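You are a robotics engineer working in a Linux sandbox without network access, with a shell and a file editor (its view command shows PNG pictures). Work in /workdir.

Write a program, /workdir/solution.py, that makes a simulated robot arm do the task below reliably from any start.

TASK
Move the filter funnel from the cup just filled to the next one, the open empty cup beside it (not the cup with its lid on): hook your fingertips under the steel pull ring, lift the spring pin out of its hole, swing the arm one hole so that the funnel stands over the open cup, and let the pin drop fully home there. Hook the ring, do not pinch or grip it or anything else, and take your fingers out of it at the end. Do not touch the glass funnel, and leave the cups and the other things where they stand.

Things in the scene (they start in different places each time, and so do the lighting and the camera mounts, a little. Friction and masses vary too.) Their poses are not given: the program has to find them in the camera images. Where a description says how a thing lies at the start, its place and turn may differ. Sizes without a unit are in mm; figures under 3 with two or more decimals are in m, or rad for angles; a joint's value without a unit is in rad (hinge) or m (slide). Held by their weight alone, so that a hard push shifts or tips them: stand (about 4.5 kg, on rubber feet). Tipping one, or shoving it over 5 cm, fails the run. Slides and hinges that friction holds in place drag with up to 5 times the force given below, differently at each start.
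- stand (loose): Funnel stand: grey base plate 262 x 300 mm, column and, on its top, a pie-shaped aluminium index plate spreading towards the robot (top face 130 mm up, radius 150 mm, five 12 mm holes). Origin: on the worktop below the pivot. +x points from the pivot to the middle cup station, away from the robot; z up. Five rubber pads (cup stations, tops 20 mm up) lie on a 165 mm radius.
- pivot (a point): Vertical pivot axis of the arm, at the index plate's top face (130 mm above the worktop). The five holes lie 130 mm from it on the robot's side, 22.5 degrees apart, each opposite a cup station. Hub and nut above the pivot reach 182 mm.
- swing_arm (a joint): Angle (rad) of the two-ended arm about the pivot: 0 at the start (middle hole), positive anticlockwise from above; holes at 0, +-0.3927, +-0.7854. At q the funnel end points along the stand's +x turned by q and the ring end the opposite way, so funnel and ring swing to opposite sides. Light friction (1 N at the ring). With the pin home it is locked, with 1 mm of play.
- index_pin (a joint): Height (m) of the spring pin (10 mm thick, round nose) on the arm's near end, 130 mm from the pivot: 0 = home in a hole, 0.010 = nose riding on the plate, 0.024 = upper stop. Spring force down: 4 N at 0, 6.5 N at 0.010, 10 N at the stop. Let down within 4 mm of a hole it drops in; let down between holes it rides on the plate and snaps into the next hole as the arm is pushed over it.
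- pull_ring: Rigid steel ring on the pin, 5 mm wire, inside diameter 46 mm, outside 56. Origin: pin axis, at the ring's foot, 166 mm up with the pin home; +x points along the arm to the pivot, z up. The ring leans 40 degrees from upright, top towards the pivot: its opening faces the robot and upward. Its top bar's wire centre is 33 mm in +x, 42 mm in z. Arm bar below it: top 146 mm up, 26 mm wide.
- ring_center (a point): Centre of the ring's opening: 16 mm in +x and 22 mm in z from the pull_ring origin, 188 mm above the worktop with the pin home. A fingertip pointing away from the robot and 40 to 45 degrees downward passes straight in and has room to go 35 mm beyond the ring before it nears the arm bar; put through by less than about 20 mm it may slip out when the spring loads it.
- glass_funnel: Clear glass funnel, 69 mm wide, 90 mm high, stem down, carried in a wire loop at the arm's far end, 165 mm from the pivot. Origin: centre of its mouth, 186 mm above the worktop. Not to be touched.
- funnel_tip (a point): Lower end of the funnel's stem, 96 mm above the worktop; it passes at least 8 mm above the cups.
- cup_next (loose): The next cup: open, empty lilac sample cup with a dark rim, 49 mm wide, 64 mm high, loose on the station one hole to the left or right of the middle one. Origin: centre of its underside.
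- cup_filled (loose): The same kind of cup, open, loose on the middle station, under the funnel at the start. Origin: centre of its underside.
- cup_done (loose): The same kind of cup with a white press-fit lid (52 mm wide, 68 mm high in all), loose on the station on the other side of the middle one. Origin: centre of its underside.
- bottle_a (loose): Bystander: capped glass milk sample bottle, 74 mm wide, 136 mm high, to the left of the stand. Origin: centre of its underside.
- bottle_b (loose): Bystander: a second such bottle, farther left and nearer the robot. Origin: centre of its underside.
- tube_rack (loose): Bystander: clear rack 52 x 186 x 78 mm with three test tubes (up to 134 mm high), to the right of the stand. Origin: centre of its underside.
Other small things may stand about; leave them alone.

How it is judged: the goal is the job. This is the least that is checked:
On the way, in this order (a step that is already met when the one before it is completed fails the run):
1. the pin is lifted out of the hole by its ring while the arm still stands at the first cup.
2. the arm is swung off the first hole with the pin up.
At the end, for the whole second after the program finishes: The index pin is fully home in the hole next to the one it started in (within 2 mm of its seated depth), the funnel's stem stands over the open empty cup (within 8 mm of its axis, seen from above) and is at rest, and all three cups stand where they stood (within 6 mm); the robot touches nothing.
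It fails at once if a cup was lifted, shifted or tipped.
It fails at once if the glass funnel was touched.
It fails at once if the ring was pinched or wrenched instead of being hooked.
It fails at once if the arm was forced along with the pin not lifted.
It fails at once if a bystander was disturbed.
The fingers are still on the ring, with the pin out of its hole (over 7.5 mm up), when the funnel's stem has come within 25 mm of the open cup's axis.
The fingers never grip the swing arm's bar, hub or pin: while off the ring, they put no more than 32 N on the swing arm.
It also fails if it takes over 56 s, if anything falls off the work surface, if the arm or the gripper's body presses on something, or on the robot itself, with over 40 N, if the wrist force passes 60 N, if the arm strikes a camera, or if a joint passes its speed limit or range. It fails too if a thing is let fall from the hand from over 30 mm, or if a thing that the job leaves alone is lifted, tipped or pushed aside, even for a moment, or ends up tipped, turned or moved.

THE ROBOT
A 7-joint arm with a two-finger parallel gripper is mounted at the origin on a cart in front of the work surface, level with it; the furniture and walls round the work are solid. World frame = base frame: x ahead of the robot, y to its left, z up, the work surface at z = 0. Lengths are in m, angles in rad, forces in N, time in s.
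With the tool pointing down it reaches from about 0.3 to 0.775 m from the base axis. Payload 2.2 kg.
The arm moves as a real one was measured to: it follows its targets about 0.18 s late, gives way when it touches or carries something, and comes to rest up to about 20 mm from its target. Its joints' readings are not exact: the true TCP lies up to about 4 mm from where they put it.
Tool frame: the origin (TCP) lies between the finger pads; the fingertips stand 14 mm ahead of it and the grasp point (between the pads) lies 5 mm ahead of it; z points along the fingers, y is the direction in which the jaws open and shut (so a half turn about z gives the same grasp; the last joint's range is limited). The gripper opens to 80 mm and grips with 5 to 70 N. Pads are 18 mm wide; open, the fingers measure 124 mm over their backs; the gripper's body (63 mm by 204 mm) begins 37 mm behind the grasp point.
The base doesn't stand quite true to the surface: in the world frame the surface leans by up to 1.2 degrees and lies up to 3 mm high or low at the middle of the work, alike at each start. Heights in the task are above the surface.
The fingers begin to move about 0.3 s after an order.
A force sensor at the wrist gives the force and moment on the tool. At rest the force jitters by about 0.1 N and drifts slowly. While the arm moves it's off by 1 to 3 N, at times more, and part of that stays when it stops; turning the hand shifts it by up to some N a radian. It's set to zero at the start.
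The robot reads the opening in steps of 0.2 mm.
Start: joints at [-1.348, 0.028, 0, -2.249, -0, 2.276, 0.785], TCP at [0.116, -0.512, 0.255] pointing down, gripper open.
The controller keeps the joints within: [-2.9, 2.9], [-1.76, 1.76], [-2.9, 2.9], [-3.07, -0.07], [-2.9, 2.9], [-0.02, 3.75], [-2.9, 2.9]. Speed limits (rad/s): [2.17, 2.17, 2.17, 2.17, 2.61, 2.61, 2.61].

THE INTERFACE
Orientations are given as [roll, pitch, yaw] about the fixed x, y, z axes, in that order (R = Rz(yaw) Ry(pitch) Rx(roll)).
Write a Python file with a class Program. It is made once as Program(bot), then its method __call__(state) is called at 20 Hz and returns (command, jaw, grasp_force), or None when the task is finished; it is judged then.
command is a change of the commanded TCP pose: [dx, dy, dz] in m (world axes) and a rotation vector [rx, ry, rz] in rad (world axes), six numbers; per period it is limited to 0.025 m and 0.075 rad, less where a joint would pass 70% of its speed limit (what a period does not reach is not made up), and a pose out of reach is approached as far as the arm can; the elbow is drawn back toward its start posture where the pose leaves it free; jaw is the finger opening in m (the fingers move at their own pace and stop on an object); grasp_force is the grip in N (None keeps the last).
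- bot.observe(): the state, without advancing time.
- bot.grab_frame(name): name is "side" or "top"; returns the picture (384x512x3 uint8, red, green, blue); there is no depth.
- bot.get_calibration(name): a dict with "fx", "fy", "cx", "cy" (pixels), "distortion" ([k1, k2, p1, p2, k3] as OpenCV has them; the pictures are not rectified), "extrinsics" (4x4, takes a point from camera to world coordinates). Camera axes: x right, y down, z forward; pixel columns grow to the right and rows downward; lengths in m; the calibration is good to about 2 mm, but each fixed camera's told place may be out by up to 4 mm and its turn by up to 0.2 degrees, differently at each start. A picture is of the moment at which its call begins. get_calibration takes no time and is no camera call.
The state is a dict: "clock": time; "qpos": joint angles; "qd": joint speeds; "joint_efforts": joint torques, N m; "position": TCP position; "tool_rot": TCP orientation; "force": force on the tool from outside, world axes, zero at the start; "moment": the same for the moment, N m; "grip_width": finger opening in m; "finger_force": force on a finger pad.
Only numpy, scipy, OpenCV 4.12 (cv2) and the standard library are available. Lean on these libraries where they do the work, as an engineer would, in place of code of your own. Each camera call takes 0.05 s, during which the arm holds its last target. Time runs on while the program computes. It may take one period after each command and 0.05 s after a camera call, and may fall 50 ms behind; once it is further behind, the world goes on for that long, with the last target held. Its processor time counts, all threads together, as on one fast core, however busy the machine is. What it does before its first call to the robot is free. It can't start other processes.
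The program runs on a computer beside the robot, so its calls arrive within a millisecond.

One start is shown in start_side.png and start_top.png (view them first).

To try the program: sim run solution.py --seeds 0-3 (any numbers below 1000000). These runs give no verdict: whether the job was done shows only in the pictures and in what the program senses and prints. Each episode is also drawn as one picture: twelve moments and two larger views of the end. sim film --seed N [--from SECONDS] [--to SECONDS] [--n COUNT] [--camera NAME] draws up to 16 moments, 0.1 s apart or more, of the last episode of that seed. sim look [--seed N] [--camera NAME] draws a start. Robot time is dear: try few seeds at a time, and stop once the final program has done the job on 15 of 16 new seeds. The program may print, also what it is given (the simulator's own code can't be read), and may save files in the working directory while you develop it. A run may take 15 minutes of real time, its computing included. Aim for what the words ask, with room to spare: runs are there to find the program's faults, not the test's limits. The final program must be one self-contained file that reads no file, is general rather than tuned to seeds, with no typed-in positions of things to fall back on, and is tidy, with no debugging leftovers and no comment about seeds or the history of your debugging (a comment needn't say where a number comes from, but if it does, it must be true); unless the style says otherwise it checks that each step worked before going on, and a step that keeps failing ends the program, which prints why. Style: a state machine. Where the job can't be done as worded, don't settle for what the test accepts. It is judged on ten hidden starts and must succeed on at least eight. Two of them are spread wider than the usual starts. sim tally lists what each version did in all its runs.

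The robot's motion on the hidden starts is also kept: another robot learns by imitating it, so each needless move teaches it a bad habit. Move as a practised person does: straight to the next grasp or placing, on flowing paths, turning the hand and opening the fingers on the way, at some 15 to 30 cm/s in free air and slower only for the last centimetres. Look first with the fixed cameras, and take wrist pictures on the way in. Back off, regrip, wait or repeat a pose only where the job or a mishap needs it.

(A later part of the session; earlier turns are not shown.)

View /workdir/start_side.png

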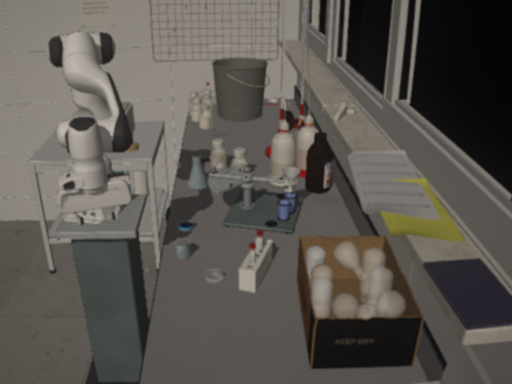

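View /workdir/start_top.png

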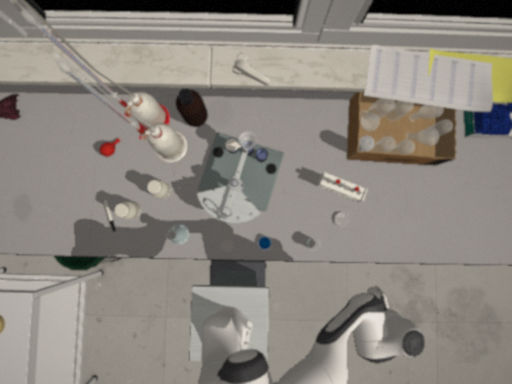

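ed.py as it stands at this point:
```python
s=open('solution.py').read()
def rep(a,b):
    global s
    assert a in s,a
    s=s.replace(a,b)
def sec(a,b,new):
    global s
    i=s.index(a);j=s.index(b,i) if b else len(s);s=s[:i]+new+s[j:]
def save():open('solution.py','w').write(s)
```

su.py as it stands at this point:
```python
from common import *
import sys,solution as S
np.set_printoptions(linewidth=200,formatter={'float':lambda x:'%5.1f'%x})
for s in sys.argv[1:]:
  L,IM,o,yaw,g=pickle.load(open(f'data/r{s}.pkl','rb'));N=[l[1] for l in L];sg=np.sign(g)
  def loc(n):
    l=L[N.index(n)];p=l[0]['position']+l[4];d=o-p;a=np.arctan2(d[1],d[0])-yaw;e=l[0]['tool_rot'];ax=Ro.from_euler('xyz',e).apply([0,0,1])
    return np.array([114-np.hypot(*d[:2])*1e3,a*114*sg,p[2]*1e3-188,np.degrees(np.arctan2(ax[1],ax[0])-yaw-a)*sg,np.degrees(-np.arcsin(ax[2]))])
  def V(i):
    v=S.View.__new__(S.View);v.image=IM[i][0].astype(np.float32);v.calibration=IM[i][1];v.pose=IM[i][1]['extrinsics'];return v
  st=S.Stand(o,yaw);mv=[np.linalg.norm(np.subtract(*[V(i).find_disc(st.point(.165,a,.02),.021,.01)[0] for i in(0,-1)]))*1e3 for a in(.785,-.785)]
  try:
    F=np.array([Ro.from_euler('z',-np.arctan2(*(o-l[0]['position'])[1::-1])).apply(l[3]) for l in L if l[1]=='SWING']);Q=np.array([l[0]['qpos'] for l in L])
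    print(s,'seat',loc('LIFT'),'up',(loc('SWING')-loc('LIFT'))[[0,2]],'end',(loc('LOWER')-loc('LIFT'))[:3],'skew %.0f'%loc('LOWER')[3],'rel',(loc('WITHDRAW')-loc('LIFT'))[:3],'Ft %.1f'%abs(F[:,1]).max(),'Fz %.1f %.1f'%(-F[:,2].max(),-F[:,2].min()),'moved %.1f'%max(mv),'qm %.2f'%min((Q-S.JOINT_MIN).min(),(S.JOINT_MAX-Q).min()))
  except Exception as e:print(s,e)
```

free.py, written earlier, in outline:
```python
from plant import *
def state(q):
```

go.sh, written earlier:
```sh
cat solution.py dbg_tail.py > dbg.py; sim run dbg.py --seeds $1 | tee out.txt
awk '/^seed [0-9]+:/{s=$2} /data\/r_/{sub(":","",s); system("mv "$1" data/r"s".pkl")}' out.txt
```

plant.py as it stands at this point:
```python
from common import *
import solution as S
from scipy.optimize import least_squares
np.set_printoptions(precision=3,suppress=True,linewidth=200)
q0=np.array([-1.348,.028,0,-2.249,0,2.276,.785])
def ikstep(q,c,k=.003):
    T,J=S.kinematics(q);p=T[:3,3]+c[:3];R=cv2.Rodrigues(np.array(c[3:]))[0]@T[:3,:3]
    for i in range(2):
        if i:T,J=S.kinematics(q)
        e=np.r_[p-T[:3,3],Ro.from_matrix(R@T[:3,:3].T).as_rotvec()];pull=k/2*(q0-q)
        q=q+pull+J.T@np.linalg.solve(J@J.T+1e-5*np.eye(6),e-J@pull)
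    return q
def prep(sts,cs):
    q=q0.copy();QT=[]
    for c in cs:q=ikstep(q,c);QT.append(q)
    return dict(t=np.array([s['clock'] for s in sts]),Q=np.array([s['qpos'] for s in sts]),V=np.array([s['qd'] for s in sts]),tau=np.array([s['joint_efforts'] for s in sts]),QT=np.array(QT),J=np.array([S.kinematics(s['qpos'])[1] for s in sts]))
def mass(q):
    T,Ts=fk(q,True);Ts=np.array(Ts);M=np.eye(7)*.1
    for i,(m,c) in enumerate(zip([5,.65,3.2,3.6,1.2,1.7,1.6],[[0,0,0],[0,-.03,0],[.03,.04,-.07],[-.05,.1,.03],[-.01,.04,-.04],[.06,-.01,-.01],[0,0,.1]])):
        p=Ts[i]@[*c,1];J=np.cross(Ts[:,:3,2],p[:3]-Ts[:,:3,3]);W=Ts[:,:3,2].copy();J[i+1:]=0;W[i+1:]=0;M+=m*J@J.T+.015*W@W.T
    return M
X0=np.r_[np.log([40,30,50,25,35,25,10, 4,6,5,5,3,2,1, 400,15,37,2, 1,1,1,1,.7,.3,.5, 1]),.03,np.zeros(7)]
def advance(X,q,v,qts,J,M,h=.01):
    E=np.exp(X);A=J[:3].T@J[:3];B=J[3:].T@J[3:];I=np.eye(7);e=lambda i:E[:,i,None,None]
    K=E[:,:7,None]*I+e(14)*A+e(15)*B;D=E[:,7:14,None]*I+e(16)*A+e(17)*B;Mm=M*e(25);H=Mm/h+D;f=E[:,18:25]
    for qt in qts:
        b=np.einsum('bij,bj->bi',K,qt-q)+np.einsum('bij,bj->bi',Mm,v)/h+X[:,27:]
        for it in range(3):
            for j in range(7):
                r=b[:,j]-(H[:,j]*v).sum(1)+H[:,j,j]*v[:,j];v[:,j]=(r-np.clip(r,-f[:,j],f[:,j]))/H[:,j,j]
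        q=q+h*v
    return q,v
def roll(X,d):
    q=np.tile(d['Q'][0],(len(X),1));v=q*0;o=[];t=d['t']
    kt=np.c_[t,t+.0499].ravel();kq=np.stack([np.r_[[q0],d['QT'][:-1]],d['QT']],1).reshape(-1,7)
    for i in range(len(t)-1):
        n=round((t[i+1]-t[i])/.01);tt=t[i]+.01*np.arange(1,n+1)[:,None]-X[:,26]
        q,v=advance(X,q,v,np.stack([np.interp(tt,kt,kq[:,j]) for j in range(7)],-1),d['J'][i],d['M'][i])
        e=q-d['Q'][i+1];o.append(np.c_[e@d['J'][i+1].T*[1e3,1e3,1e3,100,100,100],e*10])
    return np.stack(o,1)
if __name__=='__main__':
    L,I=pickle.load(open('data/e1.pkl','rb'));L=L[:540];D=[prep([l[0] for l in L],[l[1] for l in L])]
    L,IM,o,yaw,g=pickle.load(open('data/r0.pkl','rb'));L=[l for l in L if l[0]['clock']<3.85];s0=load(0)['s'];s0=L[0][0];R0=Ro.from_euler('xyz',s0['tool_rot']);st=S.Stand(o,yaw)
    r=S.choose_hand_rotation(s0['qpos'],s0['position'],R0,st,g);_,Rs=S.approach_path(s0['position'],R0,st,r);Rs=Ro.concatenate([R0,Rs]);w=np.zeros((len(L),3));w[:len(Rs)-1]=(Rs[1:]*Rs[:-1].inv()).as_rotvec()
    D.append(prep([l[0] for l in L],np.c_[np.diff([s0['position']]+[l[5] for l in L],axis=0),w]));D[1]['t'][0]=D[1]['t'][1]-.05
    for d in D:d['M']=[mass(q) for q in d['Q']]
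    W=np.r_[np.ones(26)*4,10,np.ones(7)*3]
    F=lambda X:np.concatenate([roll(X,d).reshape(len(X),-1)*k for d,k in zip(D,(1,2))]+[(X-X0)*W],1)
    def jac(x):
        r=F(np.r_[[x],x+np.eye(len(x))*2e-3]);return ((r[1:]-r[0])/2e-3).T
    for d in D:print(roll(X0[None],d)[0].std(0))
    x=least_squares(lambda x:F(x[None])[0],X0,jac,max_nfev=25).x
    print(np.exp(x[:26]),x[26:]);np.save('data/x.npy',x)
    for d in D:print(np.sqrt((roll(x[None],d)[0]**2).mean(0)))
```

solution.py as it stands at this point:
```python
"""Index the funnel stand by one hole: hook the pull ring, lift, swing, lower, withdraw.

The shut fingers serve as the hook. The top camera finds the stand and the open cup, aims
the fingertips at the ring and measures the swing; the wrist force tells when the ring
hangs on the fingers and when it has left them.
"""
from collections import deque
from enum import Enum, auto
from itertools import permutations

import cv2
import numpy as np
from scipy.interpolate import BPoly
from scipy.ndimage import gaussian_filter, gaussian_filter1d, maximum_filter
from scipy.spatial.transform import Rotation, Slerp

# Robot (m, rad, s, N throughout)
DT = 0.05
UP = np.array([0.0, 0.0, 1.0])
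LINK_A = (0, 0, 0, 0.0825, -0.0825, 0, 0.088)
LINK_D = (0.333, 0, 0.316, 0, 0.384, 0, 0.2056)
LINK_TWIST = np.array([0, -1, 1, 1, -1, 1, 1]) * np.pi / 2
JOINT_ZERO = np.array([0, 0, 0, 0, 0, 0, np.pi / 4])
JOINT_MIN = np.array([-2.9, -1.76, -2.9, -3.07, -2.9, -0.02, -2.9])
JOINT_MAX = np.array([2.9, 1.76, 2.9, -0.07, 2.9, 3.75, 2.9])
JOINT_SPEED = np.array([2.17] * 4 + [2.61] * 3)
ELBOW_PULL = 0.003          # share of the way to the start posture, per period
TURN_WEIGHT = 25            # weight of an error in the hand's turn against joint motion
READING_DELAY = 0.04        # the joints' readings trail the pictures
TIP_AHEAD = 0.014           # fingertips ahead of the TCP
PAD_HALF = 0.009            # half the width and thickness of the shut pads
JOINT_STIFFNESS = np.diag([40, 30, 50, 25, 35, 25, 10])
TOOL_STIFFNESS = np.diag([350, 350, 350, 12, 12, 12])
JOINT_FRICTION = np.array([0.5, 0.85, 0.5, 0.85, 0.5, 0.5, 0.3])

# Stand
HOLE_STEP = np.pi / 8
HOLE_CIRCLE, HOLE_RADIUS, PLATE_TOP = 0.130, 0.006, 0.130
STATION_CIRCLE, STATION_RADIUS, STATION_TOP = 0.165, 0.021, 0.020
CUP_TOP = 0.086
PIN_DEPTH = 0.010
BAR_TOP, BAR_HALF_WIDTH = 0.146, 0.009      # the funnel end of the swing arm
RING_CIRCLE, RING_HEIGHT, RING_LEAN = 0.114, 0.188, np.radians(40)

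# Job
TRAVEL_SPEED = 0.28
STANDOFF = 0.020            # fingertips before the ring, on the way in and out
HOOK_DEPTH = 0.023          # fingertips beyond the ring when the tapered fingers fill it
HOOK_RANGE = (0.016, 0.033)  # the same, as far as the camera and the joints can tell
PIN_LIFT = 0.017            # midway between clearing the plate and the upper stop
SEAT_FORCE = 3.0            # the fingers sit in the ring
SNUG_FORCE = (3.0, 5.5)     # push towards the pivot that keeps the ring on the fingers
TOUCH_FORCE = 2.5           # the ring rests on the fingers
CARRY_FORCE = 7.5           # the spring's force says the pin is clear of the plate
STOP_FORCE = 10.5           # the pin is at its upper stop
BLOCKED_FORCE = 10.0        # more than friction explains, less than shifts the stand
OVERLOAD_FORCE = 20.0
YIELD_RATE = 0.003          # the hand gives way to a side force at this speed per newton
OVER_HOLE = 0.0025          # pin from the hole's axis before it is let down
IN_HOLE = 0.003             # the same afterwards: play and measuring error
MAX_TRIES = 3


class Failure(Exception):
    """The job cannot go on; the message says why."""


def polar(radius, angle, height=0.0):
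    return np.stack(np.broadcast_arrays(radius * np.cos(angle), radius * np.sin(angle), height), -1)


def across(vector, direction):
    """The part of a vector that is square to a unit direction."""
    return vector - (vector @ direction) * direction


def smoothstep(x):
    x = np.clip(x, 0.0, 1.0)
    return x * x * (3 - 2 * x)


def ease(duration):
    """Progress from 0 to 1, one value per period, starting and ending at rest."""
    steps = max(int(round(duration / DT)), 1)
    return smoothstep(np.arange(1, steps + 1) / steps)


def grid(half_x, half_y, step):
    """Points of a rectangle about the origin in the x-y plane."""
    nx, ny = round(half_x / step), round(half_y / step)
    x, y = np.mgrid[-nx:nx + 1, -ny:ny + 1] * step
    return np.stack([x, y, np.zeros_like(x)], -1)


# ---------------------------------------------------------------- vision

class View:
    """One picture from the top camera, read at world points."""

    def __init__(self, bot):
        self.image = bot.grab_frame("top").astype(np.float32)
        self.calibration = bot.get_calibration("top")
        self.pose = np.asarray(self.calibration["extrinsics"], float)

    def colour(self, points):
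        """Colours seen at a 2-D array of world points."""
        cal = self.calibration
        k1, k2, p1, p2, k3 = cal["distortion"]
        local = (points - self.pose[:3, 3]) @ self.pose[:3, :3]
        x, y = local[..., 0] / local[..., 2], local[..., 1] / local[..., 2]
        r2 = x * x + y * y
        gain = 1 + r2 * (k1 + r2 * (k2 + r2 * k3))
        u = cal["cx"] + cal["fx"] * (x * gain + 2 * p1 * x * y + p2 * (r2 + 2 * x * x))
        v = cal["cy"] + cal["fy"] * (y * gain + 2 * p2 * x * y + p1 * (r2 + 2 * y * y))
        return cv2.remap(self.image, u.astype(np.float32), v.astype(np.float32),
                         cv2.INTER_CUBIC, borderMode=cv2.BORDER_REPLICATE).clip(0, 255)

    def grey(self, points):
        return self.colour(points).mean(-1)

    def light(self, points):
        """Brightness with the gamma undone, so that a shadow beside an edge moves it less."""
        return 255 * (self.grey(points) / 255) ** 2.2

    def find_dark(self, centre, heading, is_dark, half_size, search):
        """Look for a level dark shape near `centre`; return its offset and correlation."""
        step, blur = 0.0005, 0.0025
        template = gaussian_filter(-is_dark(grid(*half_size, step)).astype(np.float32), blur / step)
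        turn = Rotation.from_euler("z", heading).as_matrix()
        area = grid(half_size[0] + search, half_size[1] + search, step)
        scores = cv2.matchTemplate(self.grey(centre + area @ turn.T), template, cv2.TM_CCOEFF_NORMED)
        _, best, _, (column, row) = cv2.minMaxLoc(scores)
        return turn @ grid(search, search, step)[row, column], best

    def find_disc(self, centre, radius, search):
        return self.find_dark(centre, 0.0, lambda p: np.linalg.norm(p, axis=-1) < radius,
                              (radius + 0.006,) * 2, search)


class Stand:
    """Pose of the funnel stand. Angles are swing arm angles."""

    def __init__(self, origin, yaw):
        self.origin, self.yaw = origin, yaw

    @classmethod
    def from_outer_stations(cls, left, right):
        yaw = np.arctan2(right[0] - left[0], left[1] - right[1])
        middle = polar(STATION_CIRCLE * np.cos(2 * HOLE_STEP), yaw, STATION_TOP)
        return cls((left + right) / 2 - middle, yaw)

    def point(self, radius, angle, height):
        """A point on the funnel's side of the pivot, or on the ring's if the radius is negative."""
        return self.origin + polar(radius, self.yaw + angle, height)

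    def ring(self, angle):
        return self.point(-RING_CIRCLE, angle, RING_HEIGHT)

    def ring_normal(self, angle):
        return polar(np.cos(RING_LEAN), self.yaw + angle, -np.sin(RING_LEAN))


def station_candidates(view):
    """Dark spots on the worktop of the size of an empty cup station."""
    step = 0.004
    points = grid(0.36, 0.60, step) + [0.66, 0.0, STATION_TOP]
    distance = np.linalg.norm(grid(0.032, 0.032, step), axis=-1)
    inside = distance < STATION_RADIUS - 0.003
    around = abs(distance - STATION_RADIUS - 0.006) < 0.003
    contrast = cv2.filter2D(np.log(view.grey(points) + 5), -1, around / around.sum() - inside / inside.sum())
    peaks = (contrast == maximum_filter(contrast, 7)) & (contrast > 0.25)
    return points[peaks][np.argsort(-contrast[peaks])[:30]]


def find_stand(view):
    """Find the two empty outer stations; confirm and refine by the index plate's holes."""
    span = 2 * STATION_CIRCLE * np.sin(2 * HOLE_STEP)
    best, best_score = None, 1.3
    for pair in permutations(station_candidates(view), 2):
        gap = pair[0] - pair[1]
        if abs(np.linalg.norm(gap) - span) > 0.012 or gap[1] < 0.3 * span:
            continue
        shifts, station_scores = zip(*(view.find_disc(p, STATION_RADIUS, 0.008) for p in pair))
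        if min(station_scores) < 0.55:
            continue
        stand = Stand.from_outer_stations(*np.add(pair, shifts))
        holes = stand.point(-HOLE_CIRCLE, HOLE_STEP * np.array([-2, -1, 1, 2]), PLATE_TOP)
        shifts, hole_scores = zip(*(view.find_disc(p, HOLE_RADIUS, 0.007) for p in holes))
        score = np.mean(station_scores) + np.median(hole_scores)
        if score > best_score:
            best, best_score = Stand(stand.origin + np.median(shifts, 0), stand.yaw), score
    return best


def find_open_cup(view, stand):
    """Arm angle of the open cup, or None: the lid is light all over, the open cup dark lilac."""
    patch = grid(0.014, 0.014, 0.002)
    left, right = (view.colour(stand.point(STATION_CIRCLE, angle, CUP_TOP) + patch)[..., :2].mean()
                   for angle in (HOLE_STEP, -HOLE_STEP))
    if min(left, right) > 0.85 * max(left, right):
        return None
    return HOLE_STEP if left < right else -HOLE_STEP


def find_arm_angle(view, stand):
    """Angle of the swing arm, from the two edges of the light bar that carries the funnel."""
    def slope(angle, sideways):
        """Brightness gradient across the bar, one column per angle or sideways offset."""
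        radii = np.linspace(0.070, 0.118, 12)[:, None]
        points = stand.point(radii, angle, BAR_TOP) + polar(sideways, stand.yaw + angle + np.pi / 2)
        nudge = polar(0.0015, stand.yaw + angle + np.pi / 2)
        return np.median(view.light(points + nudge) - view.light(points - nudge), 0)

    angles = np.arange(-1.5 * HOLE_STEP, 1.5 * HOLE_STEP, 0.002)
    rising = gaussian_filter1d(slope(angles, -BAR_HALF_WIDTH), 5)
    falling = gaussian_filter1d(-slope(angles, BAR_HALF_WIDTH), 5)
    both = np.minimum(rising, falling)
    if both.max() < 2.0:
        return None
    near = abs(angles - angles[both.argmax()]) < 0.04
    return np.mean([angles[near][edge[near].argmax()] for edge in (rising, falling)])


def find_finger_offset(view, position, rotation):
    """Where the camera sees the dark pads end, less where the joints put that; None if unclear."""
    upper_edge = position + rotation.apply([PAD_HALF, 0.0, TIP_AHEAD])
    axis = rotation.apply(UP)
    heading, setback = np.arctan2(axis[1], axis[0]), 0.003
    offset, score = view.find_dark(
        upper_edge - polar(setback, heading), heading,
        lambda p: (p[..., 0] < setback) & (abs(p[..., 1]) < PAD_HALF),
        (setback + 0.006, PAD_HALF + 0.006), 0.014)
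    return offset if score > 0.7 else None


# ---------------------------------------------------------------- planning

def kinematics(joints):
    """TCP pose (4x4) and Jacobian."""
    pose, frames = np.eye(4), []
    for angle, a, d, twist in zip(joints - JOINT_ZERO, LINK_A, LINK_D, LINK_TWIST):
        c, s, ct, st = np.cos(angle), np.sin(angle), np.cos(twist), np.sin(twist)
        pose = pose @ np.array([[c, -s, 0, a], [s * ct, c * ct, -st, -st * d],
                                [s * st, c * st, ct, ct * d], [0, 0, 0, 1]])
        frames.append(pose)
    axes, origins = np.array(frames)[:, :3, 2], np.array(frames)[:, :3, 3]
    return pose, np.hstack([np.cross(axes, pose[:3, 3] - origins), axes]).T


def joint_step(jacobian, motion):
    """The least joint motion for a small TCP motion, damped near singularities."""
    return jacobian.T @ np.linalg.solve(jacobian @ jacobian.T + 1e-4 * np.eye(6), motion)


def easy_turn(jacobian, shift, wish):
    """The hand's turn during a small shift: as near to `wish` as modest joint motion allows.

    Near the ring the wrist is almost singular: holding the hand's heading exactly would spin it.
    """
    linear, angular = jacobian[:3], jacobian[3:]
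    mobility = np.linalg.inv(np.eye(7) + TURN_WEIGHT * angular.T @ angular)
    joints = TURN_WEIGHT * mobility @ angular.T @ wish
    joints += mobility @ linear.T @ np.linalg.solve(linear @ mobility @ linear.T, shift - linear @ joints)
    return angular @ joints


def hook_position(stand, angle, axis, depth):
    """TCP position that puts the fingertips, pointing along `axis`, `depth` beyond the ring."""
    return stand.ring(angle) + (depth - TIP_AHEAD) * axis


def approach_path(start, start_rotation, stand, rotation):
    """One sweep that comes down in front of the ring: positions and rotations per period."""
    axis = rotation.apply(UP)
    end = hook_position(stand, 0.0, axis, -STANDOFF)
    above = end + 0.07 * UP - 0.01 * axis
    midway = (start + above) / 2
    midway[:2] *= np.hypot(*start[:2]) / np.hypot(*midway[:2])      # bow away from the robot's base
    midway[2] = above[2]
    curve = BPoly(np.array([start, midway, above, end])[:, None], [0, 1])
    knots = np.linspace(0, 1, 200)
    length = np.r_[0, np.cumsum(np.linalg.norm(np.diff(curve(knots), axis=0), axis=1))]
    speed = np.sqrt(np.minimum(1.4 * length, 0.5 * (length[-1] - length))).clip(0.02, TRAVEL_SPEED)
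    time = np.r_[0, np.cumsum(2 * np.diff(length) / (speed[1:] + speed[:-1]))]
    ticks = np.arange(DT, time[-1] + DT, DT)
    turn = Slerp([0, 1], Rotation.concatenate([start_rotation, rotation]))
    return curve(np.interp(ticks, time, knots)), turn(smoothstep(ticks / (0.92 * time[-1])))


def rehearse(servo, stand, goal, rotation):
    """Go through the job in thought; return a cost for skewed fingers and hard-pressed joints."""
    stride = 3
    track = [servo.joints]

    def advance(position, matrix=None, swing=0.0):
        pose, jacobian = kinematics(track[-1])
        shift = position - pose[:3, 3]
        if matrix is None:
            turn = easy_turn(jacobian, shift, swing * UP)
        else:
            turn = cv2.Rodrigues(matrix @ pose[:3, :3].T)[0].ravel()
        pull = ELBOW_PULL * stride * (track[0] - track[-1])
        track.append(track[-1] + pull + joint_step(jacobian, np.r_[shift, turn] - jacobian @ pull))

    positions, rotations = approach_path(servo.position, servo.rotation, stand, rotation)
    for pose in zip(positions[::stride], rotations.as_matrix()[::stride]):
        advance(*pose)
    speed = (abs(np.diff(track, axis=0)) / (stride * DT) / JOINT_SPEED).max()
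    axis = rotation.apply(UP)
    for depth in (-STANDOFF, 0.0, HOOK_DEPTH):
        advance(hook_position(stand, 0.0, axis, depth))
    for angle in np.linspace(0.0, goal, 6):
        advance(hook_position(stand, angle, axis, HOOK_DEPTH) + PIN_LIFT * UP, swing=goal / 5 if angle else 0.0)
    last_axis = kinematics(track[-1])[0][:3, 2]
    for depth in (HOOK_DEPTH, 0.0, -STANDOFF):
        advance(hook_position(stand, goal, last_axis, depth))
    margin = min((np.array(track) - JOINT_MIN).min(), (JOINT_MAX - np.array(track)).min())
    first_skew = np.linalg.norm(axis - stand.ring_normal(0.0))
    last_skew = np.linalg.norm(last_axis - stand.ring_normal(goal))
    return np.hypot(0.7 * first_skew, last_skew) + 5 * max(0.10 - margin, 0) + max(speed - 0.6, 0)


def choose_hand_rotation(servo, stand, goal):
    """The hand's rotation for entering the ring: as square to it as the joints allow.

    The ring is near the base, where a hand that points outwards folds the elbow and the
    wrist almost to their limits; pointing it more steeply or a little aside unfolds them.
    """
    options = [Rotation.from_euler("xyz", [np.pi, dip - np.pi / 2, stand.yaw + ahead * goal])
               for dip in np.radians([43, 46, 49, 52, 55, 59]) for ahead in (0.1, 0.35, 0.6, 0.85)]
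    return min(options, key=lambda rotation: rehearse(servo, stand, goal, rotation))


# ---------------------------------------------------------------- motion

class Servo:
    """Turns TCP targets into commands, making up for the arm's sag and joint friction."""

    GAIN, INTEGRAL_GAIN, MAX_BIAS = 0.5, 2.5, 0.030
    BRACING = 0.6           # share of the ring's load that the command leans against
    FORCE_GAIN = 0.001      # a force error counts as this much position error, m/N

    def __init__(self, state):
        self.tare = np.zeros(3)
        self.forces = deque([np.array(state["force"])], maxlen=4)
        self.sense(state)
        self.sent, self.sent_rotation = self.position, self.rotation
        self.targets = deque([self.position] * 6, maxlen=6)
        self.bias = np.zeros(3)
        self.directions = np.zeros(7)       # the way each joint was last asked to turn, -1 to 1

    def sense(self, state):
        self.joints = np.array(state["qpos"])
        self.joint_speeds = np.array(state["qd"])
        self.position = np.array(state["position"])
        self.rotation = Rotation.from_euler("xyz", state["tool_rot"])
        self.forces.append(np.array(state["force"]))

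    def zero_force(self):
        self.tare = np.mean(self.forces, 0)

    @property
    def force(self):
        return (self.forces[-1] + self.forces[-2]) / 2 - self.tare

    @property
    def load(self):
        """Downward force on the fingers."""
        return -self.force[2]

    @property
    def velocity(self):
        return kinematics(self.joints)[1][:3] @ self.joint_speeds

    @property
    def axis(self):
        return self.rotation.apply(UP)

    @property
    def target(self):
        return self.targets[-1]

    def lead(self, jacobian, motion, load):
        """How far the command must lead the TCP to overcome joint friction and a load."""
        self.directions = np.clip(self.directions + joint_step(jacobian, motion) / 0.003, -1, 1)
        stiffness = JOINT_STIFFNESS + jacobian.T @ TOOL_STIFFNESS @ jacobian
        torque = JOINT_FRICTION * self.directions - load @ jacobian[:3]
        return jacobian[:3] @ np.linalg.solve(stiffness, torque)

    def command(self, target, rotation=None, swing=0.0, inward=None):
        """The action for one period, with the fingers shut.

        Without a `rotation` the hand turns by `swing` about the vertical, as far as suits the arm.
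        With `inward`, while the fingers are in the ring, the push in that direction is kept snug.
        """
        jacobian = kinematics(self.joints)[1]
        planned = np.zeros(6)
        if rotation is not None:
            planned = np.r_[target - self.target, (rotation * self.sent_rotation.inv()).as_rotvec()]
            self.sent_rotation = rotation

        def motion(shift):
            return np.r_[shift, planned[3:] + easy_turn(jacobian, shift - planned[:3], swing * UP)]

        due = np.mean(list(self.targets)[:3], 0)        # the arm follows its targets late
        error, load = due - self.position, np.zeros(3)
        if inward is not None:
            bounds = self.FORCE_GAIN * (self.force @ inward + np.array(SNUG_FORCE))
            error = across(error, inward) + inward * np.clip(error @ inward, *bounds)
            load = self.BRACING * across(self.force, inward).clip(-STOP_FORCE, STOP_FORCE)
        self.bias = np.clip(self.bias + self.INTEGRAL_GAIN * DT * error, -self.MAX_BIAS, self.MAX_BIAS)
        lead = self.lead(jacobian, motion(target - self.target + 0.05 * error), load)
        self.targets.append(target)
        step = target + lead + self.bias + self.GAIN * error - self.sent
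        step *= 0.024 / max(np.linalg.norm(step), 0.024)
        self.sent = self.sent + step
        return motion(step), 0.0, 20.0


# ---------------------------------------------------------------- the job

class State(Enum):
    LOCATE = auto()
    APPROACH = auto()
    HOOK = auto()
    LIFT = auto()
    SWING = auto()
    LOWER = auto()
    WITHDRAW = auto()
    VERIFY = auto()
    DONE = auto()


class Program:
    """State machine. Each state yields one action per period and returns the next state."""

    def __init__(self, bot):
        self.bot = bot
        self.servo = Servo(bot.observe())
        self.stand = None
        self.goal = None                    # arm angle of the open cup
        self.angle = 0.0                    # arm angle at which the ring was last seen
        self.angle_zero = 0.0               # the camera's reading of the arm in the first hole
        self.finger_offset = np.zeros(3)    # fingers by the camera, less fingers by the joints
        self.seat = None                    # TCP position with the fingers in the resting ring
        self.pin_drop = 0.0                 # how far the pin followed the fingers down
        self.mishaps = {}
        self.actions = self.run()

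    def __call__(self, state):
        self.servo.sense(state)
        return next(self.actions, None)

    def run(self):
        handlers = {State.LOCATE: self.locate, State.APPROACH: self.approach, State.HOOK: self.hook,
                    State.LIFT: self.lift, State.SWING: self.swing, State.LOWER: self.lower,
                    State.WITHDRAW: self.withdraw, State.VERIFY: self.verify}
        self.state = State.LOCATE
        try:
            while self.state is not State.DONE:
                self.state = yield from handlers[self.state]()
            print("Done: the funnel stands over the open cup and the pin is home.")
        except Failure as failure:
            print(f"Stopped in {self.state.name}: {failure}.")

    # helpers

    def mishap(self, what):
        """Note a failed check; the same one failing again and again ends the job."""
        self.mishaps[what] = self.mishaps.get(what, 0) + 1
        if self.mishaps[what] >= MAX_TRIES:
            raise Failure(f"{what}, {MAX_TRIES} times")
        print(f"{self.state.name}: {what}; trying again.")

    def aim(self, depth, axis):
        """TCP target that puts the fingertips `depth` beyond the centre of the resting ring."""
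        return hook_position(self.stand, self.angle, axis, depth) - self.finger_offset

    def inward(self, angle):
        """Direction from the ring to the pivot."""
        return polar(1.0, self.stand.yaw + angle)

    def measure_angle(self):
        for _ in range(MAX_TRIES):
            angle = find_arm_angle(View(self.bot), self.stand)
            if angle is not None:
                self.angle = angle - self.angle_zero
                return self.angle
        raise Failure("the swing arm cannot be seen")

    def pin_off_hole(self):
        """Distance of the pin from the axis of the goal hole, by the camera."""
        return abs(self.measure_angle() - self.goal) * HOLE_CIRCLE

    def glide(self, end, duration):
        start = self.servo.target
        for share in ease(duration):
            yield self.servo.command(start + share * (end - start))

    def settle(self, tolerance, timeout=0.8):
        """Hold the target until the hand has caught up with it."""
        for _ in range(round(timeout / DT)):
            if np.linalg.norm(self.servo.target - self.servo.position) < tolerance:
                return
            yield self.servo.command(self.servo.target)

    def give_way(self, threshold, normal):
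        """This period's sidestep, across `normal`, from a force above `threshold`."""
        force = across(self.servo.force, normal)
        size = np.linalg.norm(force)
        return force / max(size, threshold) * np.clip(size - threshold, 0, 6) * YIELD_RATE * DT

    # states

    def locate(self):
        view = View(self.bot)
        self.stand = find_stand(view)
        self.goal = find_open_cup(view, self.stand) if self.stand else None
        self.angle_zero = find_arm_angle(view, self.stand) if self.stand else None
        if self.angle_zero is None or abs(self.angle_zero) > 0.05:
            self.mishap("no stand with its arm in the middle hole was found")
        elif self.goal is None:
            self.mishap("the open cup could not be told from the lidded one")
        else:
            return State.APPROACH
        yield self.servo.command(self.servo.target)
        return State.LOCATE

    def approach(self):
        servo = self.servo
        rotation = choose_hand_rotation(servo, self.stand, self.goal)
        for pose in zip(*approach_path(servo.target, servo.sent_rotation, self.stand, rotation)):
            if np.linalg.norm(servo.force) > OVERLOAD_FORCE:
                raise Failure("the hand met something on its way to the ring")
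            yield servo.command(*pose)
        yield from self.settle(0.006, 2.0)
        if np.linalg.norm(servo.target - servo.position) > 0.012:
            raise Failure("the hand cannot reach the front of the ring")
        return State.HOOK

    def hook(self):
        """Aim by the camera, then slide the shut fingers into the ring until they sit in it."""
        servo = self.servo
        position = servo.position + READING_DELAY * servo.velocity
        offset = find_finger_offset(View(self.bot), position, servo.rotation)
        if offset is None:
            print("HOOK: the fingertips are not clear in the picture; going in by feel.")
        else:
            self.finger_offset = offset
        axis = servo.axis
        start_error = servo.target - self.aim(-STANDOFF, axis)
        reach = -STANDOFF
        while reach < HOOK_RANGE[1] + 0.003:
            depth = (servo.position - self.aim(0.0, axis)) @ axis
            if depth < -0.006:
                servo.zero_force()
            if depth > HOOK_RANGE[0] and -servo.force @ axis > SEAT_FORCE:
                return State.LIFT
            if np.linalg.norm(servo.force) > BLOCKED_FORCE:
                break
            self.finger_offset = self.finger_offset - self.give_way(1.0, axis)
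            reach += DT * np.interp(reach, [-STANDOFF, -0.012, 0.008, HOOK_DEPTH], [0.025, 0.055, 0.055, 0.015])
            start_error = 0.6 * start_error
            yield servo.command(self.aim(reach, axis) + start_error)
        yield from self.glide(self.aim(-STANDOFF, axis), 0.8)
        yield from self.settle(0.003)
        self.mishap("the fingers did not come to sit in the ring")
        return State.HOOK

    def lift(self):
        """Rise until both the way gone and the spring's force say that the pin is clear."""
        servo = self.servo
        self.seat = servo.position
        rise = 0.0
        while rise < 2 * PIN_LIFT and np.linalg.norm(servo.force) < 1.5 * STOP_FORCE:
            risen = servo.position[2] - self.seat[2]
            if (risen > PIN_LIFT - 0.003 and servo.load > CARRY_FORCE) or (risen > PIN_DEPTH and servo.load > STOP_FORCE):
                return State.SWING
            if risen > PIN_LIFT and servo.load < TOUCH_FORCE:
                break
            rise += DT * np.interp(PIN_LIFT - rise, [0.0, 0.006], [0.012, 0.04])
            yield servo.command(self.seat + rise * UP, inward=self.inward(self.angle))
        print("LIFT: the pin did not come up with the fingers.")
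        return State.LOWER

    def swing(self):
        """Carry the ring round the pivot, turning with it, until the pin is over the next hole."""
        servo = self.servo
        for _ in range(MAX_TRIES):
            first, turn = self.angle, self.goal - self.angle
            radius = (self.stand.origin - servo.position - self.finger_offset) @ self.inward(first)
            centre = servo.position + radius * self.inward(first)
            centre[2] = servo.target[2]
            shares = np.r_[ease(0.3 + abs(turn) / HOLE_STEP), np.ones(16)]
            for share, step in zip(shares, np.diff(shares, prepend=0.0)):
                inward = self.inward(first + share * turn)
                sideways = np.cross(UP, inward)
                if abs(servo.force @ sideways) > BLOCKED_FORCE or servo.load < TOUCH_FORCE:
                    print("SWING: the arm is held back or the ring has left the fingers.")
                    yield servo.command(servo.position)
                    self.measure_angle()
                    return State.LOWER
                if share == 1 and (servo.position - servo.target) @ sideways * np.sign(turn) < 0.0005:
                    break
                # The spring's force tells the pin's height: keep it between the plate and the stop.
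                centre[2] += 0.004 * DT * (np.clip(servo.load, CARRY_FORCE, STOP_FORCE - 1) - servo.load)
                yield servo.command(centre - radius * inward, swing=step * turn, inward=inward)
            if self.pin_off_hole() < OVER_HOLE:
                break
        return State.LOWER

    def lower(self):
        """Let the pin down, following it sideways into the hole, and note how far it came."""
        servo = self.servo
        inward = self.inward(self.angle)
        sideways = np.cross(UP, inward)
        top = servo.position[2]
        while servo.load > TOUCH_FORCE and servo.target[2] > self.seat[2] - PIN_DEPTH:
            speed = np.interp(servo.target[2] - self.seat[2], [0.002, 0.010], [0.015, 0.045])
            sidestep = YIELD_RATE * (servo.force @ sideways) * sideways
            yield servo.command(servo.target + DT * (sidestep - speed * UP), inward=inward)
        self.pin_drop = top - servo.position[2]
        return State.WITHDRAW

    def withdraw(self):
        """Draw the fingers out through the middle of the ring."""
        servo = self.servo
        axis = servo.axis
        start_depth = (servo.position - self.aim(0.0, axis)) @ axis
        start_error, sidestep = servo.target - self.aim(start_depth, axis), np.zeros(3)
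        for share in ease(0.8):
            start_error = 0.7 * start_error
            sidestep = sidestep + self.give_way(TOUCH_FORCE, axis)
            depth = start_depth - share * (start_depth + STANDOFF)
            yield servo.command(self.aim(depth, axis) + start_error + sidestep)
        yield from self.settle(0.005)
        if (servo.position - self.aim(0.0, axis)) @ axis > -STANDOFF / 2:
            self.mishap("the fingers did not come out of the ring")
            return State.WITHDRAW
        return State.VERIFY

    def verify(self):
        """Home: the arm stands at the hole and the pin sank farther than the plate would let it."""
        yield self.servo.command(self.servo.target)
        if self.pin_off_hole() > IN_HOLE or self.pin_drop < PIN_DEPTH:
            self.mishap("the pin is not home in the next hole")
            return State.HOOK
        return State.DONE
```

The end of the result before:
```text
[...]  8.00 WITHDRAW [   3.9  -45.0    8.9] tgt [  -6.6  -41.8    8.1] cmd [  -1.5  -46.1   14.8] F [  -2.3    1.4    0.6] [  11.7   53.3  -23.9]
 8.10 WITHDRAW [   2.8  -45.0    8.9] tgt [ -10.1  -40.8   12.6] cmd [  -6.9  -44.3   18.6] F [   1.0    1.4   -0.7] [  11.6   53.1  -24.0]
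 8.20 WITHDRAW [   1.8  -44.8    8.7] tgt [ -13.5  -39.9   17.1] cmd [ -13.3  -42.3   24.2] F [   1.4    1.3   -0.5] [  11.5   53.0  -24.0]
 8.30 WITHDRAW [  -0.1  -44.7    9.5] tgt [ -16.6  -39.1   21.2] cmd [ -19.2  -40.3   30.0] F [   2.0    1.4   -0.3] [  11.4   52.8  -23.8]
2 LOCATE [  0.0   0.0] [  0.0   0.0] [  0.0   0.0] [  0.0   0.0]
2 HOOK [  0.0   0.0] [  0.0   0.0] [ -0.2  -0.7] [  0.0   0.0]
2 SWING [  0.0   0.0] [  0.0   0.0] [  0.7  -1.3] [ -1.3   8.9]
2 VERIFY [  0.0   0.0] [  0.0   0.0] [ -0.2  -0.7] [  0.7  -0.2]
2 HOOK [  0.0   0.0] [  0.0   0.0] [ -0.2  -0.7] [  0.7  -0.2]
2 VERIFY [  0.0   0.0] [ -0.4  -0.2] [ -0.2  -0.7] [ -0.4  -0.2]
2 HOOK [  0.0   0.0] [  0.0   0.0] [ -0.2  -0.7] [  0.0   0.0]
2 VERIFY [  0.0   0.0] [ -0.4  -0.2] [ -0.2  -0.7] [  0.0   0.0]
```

```bash
cd /workdir; python3 - <<'E'
from ed import *
sec("HOOK_DEPTH = ","OVERLOAD_FORCE",'''HOOK_DEPTH = 0.023          # fingertips beyond the ring when the fingers' shoulders meet it
MIN_HOOK_DEPTH = 0.015      # a touch short of this is not the shoulders'
FREE_RISE = 0.010           # about how far the centred fingers rise before they take the ring
PIN_LIFT = 0.018            # between clearing the plate and the upper stop
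SNUG_FORCE = (2.5, 5.0)     # push towards the pivot that keeps the ring on the fingers
TOUCH_FORCE = 2.5           # the ring touches the fingers
CARRY_FORCE = (8.5, 10.0)   # the spring's force with the pin well clear of the plate
STOP_FORCE = 11.0           # the pin is at its upper stop
BLOCKED_FORCE = 10.5        # more than friction explains
''')
rep("    return np.hypot(0.7 * first_skew, last_skew) + 5 * max(0.10 - margin, 0) + max(speed - 0.6, 0)","""    elbow_twist = abs(track[-1][2])
    return (np.hypot(0.7 * first_skew, last_skew) + 0.06 * elbow_twist
            + 5 * max(0.10 - margin, 0) + max(speed - 0.6, 0))""")
rep("""        return hook_position(self.stand, self.angle, axis, depth) - self.finger_offset
""","""        return hook_position(self.stand, self.angle, axis, depth) + self.pin_rest() * UP - self.finger_offset

    def pin_rest(self):
        \"\"\"Height at which the pin rests: in a hole, or on the plate between the holes.\"\"\"
        off_hole = abs(self.angle - round(self.angle / HOLE_STEP) * HOLE_STEP) * HOLE_CIRCLE
        return 0.0 if off_hole < IN_HOLE else PIN_DEPTH
""")
sec("        reach = -STANDOFF","        yield from self.glide(self.aim(-STANDOFF",'''        reach = -STANDOFF
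        for _ in range(round(2.5 / DT)):
            depth = (servo.position - self.aim(0.0, axis)) @ axis
            if depth < -0.006:
                servo.zero_force()
            if depth > HOOK_DEPTH - 0.002 or (depth > MIN_HOOK_DEPTH and -servo.force @ axis > TOUCH_FORCE):
                return State.LIFT
            if np.linalg.norm(servo.force) > BLOCKED_FORCE:
                break
            self.finger_offset = self.finger_offset - self.give_way(1.5, axis)
            reach += DT * np.interp(reach, [-STANDOFF, -0.012, 0.011, HOOK_DEPTH], [0.03, 0.055, 0.055, 0.0])
            start_error = 0.6 * start_error
            yield servo.command(self.aim(reach, axis) + start_error)
''')
sec("        rise = 0.0\n",'        print("LIFT','''        inward = self.inward(self.angle)
        rise, full_rise = 0.0, FREE_RISE + PIN_LIFT - self.pin_rest()
        while rise < full_rise + 0.016 and np.linalg.norm(servo.force) < OVERLOAD_FORCE:
            to_go = full_rise - (servo.position[2] - self.seat[2])
            if (to_go < 0.006 and servo.load > CARRY_FORCE[0] - 0.3) or (to_go < 0.012 and servo.load > STOP_FORCE):
                return State.SWING
            if to_go < 0 and servo.load < TOUCH_FORCE:
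                break
            rise += DT * np.interp(full_rise - rise, [0.0, 0.006], [0.012, 0.045])
            yield servo.command(self.seat + rise * UP + min(0.2 * rise, 0.002) * inward, inward=inward)
''')
rep("np.clip(servo.load, CARRY_FORCE, STOP_FORCE - 1)","np.clip(servo.load, *CARRY_FORCE)")
save()
E
sed -i "s/%max(mv)/%min(mv)/" su.py
bash go.sh 2-6 | grep -v 'drawn\|printed'; python3 su.py 2 3 4 5 6
```

```text
seed 2: ran (9.32 s, 0.28 s of it while the program computed)
  peaks (forces smoothed over 0.04 s; joint_speed as a share of its limit): {'wrist_N': 11.69, 'joint_speed': 0.55}
    finger [-1.  -1.8  0. ] 0.92
    SWING arm mm 51.2 off goal 0.2
    VERIFY arm mm 52.7 off goal 1.6
    Done: the funnel stands over the open cup and the pin is home.
    [('APPROACH', 0.0), ('HOOK', 3.0), ('LIFT', 4.1), ('SWING', 5.0), ('LOWER', 6.4), ('WITHDRAW', 7.1), ('VERIFY', 7.9), ('DONE', 8.0)]
    data/r_1a64cdd8.pkl drop 17.3
seed 3: ran (10.17 s, 0.28 s of it while the program computed)
  peaks (forces smoothed over 0.04 s; joint_speed as a share of its limit): {'wrist_N': 10.29, 'joint_speed': 0.4}
    finger [-1.1 -4.9  0. ] 0.9
    SWING arm mm 47.3 off goal -3.7
    SWING arm mm 50.3 off goal -0.7
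    VERIFY arm mm 52.3 off goal 1.2
    Done: the funnel stands over the open cup and the pin is home.
    [('APPROACH', 0.0), ('HOOK', 3.0), ('LIFT', 4.1), ('SWING', 5.0), ('LOWER', 7.1), ('WITHDRAW', 7.9), ('VERIFY', 8.8), ('DONE', 8.8)]
    data/r_1b5091f5.pkl drop 15.7
seed 4: ran (9.76 s, 0.26 s of it while the program computed)
  peaks (forces smoothed over 0.04 s; joint_speed as a share of its limit): {'wrist_N': 9.9, 'joint_speed': 0.35}
    finger [-7.6 -0.9  0. ] 0.96
    SWING arm mm 51.7 off goal 0.7
    VERIFY arm mm 52.5 off goal 1.5
    Done: the funnel stands over the open cup and the pin is home.
    [('APPROACH', 0.0), ('HOOK', 3.4), ('LIFT', 4.5), ('SWING', 5.4), ('LOWER', 6.8), ('WITHDRAW', 7.5), ('VERIFY', 8.4), ('DONE', 8.4)]
    data/r_1b692c85.pkl drop 18.0
seed 5: ran (10.48 s, 0.18 s of it while the program computed)
  peaks (forces smoothed over 0.04 s; joint_speed as a share of its limit): {'wrist_N': 11.6, 'joint_speed': 0.45}
    finger [-2.5 -2.   0. ] 0.93
    SWING arm mm 46.4 off goal -4.6
    SWING arm mm 50.8 off goal -0.2
    VERIFY arm mm 53.0 off goal 2.0
    Done: the funnel stands over the open cup and the pin is home.
    [('APPROACH', 0.0), ('HOOK', 3.1), ('LIFT', 4.2), ('SWING', 5.3), ('LOWER', 7.5), ('WITHDRAW', 8.2), ('VERIFY', 9.1), ('DONE', 9.1)]
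    data/r_19dc4c47.pkl drop 17.5
seed 6: ran (10.13 s, 0.23 s of it while the program computed)
  peaks (forces smoothed over 0.04 s; joint_speed as a share of its limit): {'wrist_N': 10.91, 'joint_speed': 0.33}
    finger [-2.4 -3.9  0. ] 0.96
    SWING arm mm 45.9 off goal -5.2
    SWING arm mm 50.3 off goal -0.7
    VERIFY arm mm 52.1 off goal 1.1
    Done: the funnel stands over the open cup and the pin is home.
    [('APPROACH', 0.0), ('HOOK', 3.0), ('LIFT', 4.1), ('SWING', 5.1), ('LOWER', 7.1), ('WITHDRAW', 7.9), ('VERIFY', 8.7), ('DONE', 8.8)]
    data/r_1a607441.pkl drop 19.6
5 run
2 seat [  3.4  -1.1  -2.4  15.1  51.8] up [ -0.4  24.6] end [ -1.4  45.1  32.8] skew 9 rel [  0.3  43.8  15.5] Ft 7.6 Fz 6.5 9.6 moved 0.0 qm 0.09
3 seat [  4.5  -2.0  -6.1  17.4  57.0] up [  2.4  26.7] end [  1.1  48.0  35.2] skew -6 rel [  1.9  48.0  19.6] Ft 5.1 Fz 7.0 8.5 moved 0.0 qm 0.13
4 seat [  3.4   0.2  -4.6   6.5  53.2] up [  0.6  29.5] end [ -0.2  45.1  32.6] skew -13 rel [ -0.2  43.2  14.6] Ft 3.1 Fz 7.6 9.1 moved 0.0 qm 0.18
5 seat [  4.8  -0.3  -5.8  10.8  54.0] up [  1.6  29.6] end [  2.9  49.2  33.5] skew -9 rel [  4.0  48.8  16.0] Ft 6.7 Fz 8.1 9.8 moved 0.0 qm 0.07
6 seat [  4.4  -0.9  -5.0  14.1  56.0] up [  0.3  26.8] end [  0.6  49.3  32.4] skew -10 rel [  2.4  46.8  12.7] Ft 6.2 Fz 8.1 9.2 moved 0.5 qm 0.12
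```

```bash
cd /workdir; cp dbg_tail.py dbg_keep.py; cat >> dbg_tail.py <<'E'
_P2=Program
class Program(_P2):
    def __call__(s,st):
        s.servo.sense(st)
        if len(s.log) in(34,38,42,46,50):
            print('v',s.servo.velocity.round(3),s.servo.position.round(3));find_finger_offset(View(s.bot),s.servo.position,s.servo.rotation)
        return super().__call__(st)
E
bash go.sh 7; cp dbg_keep.py dbg_tail.py; python3 su.py 7
```

```text
seed 7: ran (10.87 s, 0.23 s of it while the program computed)
  peaks (forces smoothed over 0.04 s; joint_speed as a share of its limit): {'wrist_N': 9.89, 'joint_speed': 0.34}
  printed:
    v [ 0.11   0.254 -0.001] [ 0.353 -0.232  0.278]
    finger [0.6 0.3 0. ] 0.89
    v [ 0.055  0.155 -0.006] [ 0.373 -0.178  0.277]
    finger [-1.9  0.6  0. ] 0.95
    v [0.068 0.202 0.007] [ 0.388 -0.135  0.275]
    finger [-2.9  0.7  0. ] 0.94
    v [ 0.058  0.189 -0.037] [ 0.405 -0.08   0.272]
    finger [-3.6 -0.4  0. ] 0.83
    v [ 0.036  0.125 -0.048] [ 0.417 -0.037  0.258]
    finger [-2.2 -1.7  0. ] 0.92
    finger [-4.6 -2.2  0. ] 0.95
    SWING arm mm 53.7 off goal 2.6
    SWING arm mm 53.4 off goal 2.4
    VERIFY arm mm 52.0 off goal 0.9
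    Done: the funnel stands over the open cup and the pin is home.
    [('APPROACH', 0.0), ('HOOK', 3.7), ('LIFT', 4.7), ('SWING', 5.5), ('LOWER', 7.8), ('WITHDRAW', 8.5), ('VERIFY', 9.5), ('DONE', 9.5)]
    data/r_1b69b193.pkl drop 17.7
seed 7 drawn, picture: /workdir/pics/film_32_7.png
1 run
7 seat [  1.3   1.7  -2.0   6.0  50.3] up [  1.4  25.0] end [ -0.6  42.8  29.0] skew -9 rel [ -0.9  41.6  11.4] Ft 2.1 Fz 8.1 9.6 moved 0.0 qm 0.11
```

```bash
cd /workdir; python3 - <<'E'
from ed import *
rep("READING_DELAY = 0.04        # the joints' readings trail the pictures\n","")
rep("""        position = servo.position + READING_DELAY * servo.velocity
""","");rep("View(self.bot), position,","View(self.bot), servo.position,")
sec("    @property\n    def velocity","    @property\n    def axis","")
rep("""        self.joint_speeds = np.array(state["qd"])\n""","")
rep("HOOK_DEPTH = 0.023 ","HOOK_DEPTH = 0.024 ")
rep("IN_HOLE = 0.003  ","IN_HOLE = 0.0035 ")
sec("    def swing(","    def lower",'''    def swing(self):
        """Swing the arm until the camera sees the pin over the next hole."""
        for _ in range(MAX_TRIES):
            carried = yield from self.carry_ring()
            if self.pin_off_hole() < OVER_HOLE:
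                break
            if not carried:
                print("SWING: the arm is held back or the ring has left the fingers.")
                break
        return State.LOWER

''')
rep("    # states\n",'''    def carry_ring(self):
        """Carry the ring round the pivot to the goal, turning with it; False if that broke off."""
        servo = self.servo
        first, turn = self.angle, self.goal - self.angle
        radius = (self.stand.origin - servo.position - self.finger_offset) @ self.inward(first)
        centre = servo.position + radius * self.inward(first)
        centre[2] = servo.target[2]
        slack, slack_known = 0.0, abs(turn) < HOLE_STEP / 2
        shares = np.r_[ease(0.3 + abs(turn) / HOLE_STEP), np.ones(16)]
        for share, step in zip(shares, np.diff(shares, prepend=0.0)):
            to_centre = centre - servo.position
            hand_angle = np.arctan2(to_centre[1], to_centre[0]) - self.stand.yaw
            if share > 0.8 and not slack_known:     # the arm trails the hand by an angle that friction sets
                slack, slack_known = np.clip(hand_angle - self.measure_angle(), -0.05, 0.05), True
            angle = first + share * turn + slack * smoothstep((share - 0.8) / 0.2)
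            inward = self.inward(angle)
            if abs(servo.force @ np.cross(UP, inward)) > BLOCKED_FORCE or servo.load < TOUCH_FORCE:
                yield from self.glide(servo.position, 0.1)
                yield from self.settle(0.002)
                return False
            if share > 0.99 and (angle - hand_angle) * np.sign(turn) * radius < 0.001:
                break
            # The spring's force tells the pin's height: keep it between the plate and the stop.
            centre[2] += 0.004 * DT * (np.clip(servo.load, *CARRY_FORCE) - servo.load)
            yield servo.command(centre - radius * inward, swing=step * turn, inward=inward)
        return True

    # states
''')
save()
import re
p=open('plant.py').read()
p=p.replace("def ikstep(q,c,k=.003):\n","def ikstep(q,c,k=.003):\n    qq=q.copy()\n").replace("    return q\ndef prep","    d=np.clip(q,S.JOINT_MIN,S.JOINT_MAX)-qq\n    return qq+d/max(1,(abs(d)/(.035*S.JOINT_SPEED)).max())\ndef prep")
open('plant.py','w').write(p)
E
cat > wide.py <<'E'
from free import *
from multiprocessing import Pool
def f(i):
    r=np.random.default_rng(i);x,y,yaw,g=r.uniform(.5,.63),r.uniform(-.27,.08),r.uniform(-38,25),r.choice([-1,1]);st=S.Stand(np.array([x,y,0]),np.radians(yaw))
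    return np.r_[x,y,yaw,g,np.hypot(*st.ring(0)[:2]),run(st,g*S.HOLE_STEP)[0]]
R=np.array(Pool(4).map(f,range(120)));print('x y yaw g r | dip aside skew0 skew1 rms max margin speed ptp')
bad=(R[:,7]>23)|(R[:,10]>7)|(R[:,11]<.03)|(R[:,12]>.75);print(R[bad].round(2),bad.sum());print(np.percentile(R,[5,50,95],axis=0).round(2))
E
OMP_NUM_THREADS=1 python3 wide.py; bash go.sh 8-11 | grep -v 'drawn\|printed'; python3 su.py 8 9 10 11
```

```text
x y yaw g r | dip aside skew0 skew1 rms max margin speed ptp
[[  0.54   0.08 -17.92   1.     0.45  59.     7.87  24.65  19.14   2.07   4.8    0.09   0.35   0.54]
 [  0.52  -0.07 -14.24  -1.     0.41  59.    -7.88  23.45  20.6    2.     7.14   0.09   0.28   0.44]
 [  0.62  -0.24 -20.83  -1.     0.55  52.     9.    16.18  20.1    3.24  13.76   0.37   0.86   0.46]
 [  0.5   -0.02 -17.14   1.     0.39  59.     7.88  23.74  22.63   2.41  10.36   0.     0.34   0.29]
 [  0.53  -0.09 -32.98   1.     0.43  59.     7.88  23.9   20.59   1.92   5.29   0.08   0.27   0.34]
 [  0.54   0.04 -22.69   1.     0.44  59.     7.88  24.64  19.29   2.05   4.89   0.08   0.32   0.47]
 [  0.51  -0.09 -14.38   1.     0.4   59.     7.88  26.03  23.73   1.86   4.17   0.08   0.36   0.22]
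 [  0.57   0.   -27.14   1.     0.48  59.     2.25  24.24  19.67   1.93   4.9    0.14   0.37   0.57]
 [  0.63  -0.26 -30.26   1.     0.57  49.    -3.38  16.32  18.26  11.14  28.77   0.41   0.84   0.4 ]
 [  0.52  -0.21  -6.12  -1.     0.45  59.    -2.25  24.76  21.72   1.71   4.     0.18   0.45   0.19]
 [  0.59  -0.22 -10.7   -1.     0.52  55.    -2.25  20.04  17.4    2.03   8.12   0.36   0.71   0.45]] 11
[[  0.51  -0.25 -33.66  -1.     0.41  43.    -9.     5.11  10.04   1.41   3.64   0.08   0.32   0.19]
 [  0.58  -0.08  -5.94   1.     0.48  49.     2.25  13.14  16.88   1.67   4.25   0.21   0.59   0.29]
 [  0.62   0.06  19.49   1.     0.55  59.     9.    23.75  22.38   2.03   6.42   0.47   0.67   0.47]]
seed 8: ran (13.97 s, 0.17 s of it while the program computed)
  peaks (forces smoothed over 0.04 s; joint_speed as a share of its limit): {'wrist_N': 10.92, 'joint_speed': 0.39}
    finger [-3.7 -2.8  0. ] 0.96
    SWING arm mm 23.8 off goal -27.3
    SWING arm mm 50.6 off goal -0.5
    VERIFY arm mm 51.9 off goal 0.8
    VERIFY: the pin is not home in the next hole; trying again.
    finger [-7.  -1.4  0. ] 0.95
    SWING arm mm 52.0 off goal 0.9
    VERIFY arm mm 51.9 off goal 0.8
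    Done: the funnel stands over the open cup and the pin is home.
    [('APPROACH', 0.0), ('HOOK', 3.2), ('LIFT', 4.3), ('SWING', 5.3), ('LOWER', 6.8), ('WITHDRAW', 7.4), ('VERIFY', 8.2), ('HOOK', 8.2), ('LIFT', 9.3), ('SWING', 10.7), ('LOWER', 11.0), ('WITHDRAW', 11.7), ('VERIFY', 12.6), ('DONE', 12.6)]
    data/r_19cab5ee.pkl drop 18.0
seed 9: ran (10.02 s, 0.17 s of it while the program computed)
  peaks (forces smoothed over 0.04 s; joint_speed as a share of its limit): {'wrist_N': 11.23, 'joint_speed': 0.69}
    finger [4.  2.9 0. ] 0.97
    SWING arm mm 30.4 off goal -20.6
    SWING arm mm 50.4 off goal -0.6
    VERIFY arm mm 50.4 off goal -0.6
    Done: the funnel stands over the open cup and the pin is home.
    [('APPROACH', 0.0), ('HOOK', 2.9), ('LIFT', 4.1), ('SWING', 5.1), ('LOWER', 7.0), ('WITHDRAW', 7.7), ('VERIFY', 8.6), ('DONE', 8.7)]
    data/r_19a3f703.pkl drop 16.3
seed 10: ran (9.37 s, 0.23 s of it while the program computed)
  peaks (forces smoothed over 0.04 s; joint_speed as a share of its limit): {'wrist_N': 10.0, 'joint_speed': 0.69}
    finger [-3.8  2.5  0. ] 0.77
    SWING arm mm 26.7 off goal -24.4
    SWING arm mm 52.9 off goal 1.9
    VERIFY arm mm 52.9 off goal 1.9
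    Done: the funnel stands over the open cup and the pin is home.
    [('APPROACH', 0.0), ('HOOK', 2.9), ('LIFT', 3.9), ('SWING', 4.8), ('LOWER', 6.3), ('WITHDRAW', 7.0), ('VERIFY', 8.0), ('DONE', 8.0)]
    data/r_1a9abcdf.pkl drop 17.6
seed 11: ran (9.98 s, 0.18 s of it while the program computed)
  peaks (forces smoothed over 0.04 s; joint_speed as a share of its limit): {'wrist_N': 10.16, 'joint_speed': 0.66}
    finger [-4.   0.6  0. ] 0.93
    SWING arm mm 29.0 off goal -22.1
    SWING arm mm 51.7 off goal 0.7
    VERIFY arm mm 52.4 off goal 1.3
    Done: the funnel stands over the open cup and the pin is home.
    [('APPROACH', 0.0), ('HOOK', 3.2), ('LIFT', 4.4), ('SWING', 5.5), ('LOWER', 7.0), ('WITHDRAW', 7.7), ('VERIFY', 8.6), ('DONE', 8.6)]
    data/r_19f7dfe8.pkl drop 18.5
4 run
8 seat [  4.2  -3.7  -6.4  13.6  55.9] up [  1.0  28.2] end [  0.4  50.0  30.7] skew -12 rel [  0.7  51.7  25.6] Ft 7.7 Fz 7.9 9.8 moved 0.0 qm 0.16
9 seat [  4.6  -2.2  -6.9   1.2  49.1] up [  3.3  27.7] end [  3.8  47.2  30.8] skew -5 rel [  3.6  46.8  14.5] Ft 2.6 Fz 8.2 9.4 moved 0.0 qm 0.21
10 seat [  1.8  -1.2  -3.3  21.7  52.1] up [  0.3  26.4] end [ -0.6  44.1  29.1] skew 16 rel [ -0.2  43.0  11.6] Ft 3.0 Fz 8.3 9.5 moved 0.0 qm 0.22
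11 seat [  5.5  -1.3  -6.2  22.1  48.9] up [  2.0  29.6] end [  1.4  45.5  33.1] skew 15 rel [  1.5  44.8  14.6] Ft 3.2 Fz 8.3 9.7 moved 0.0 qm 0.18
```

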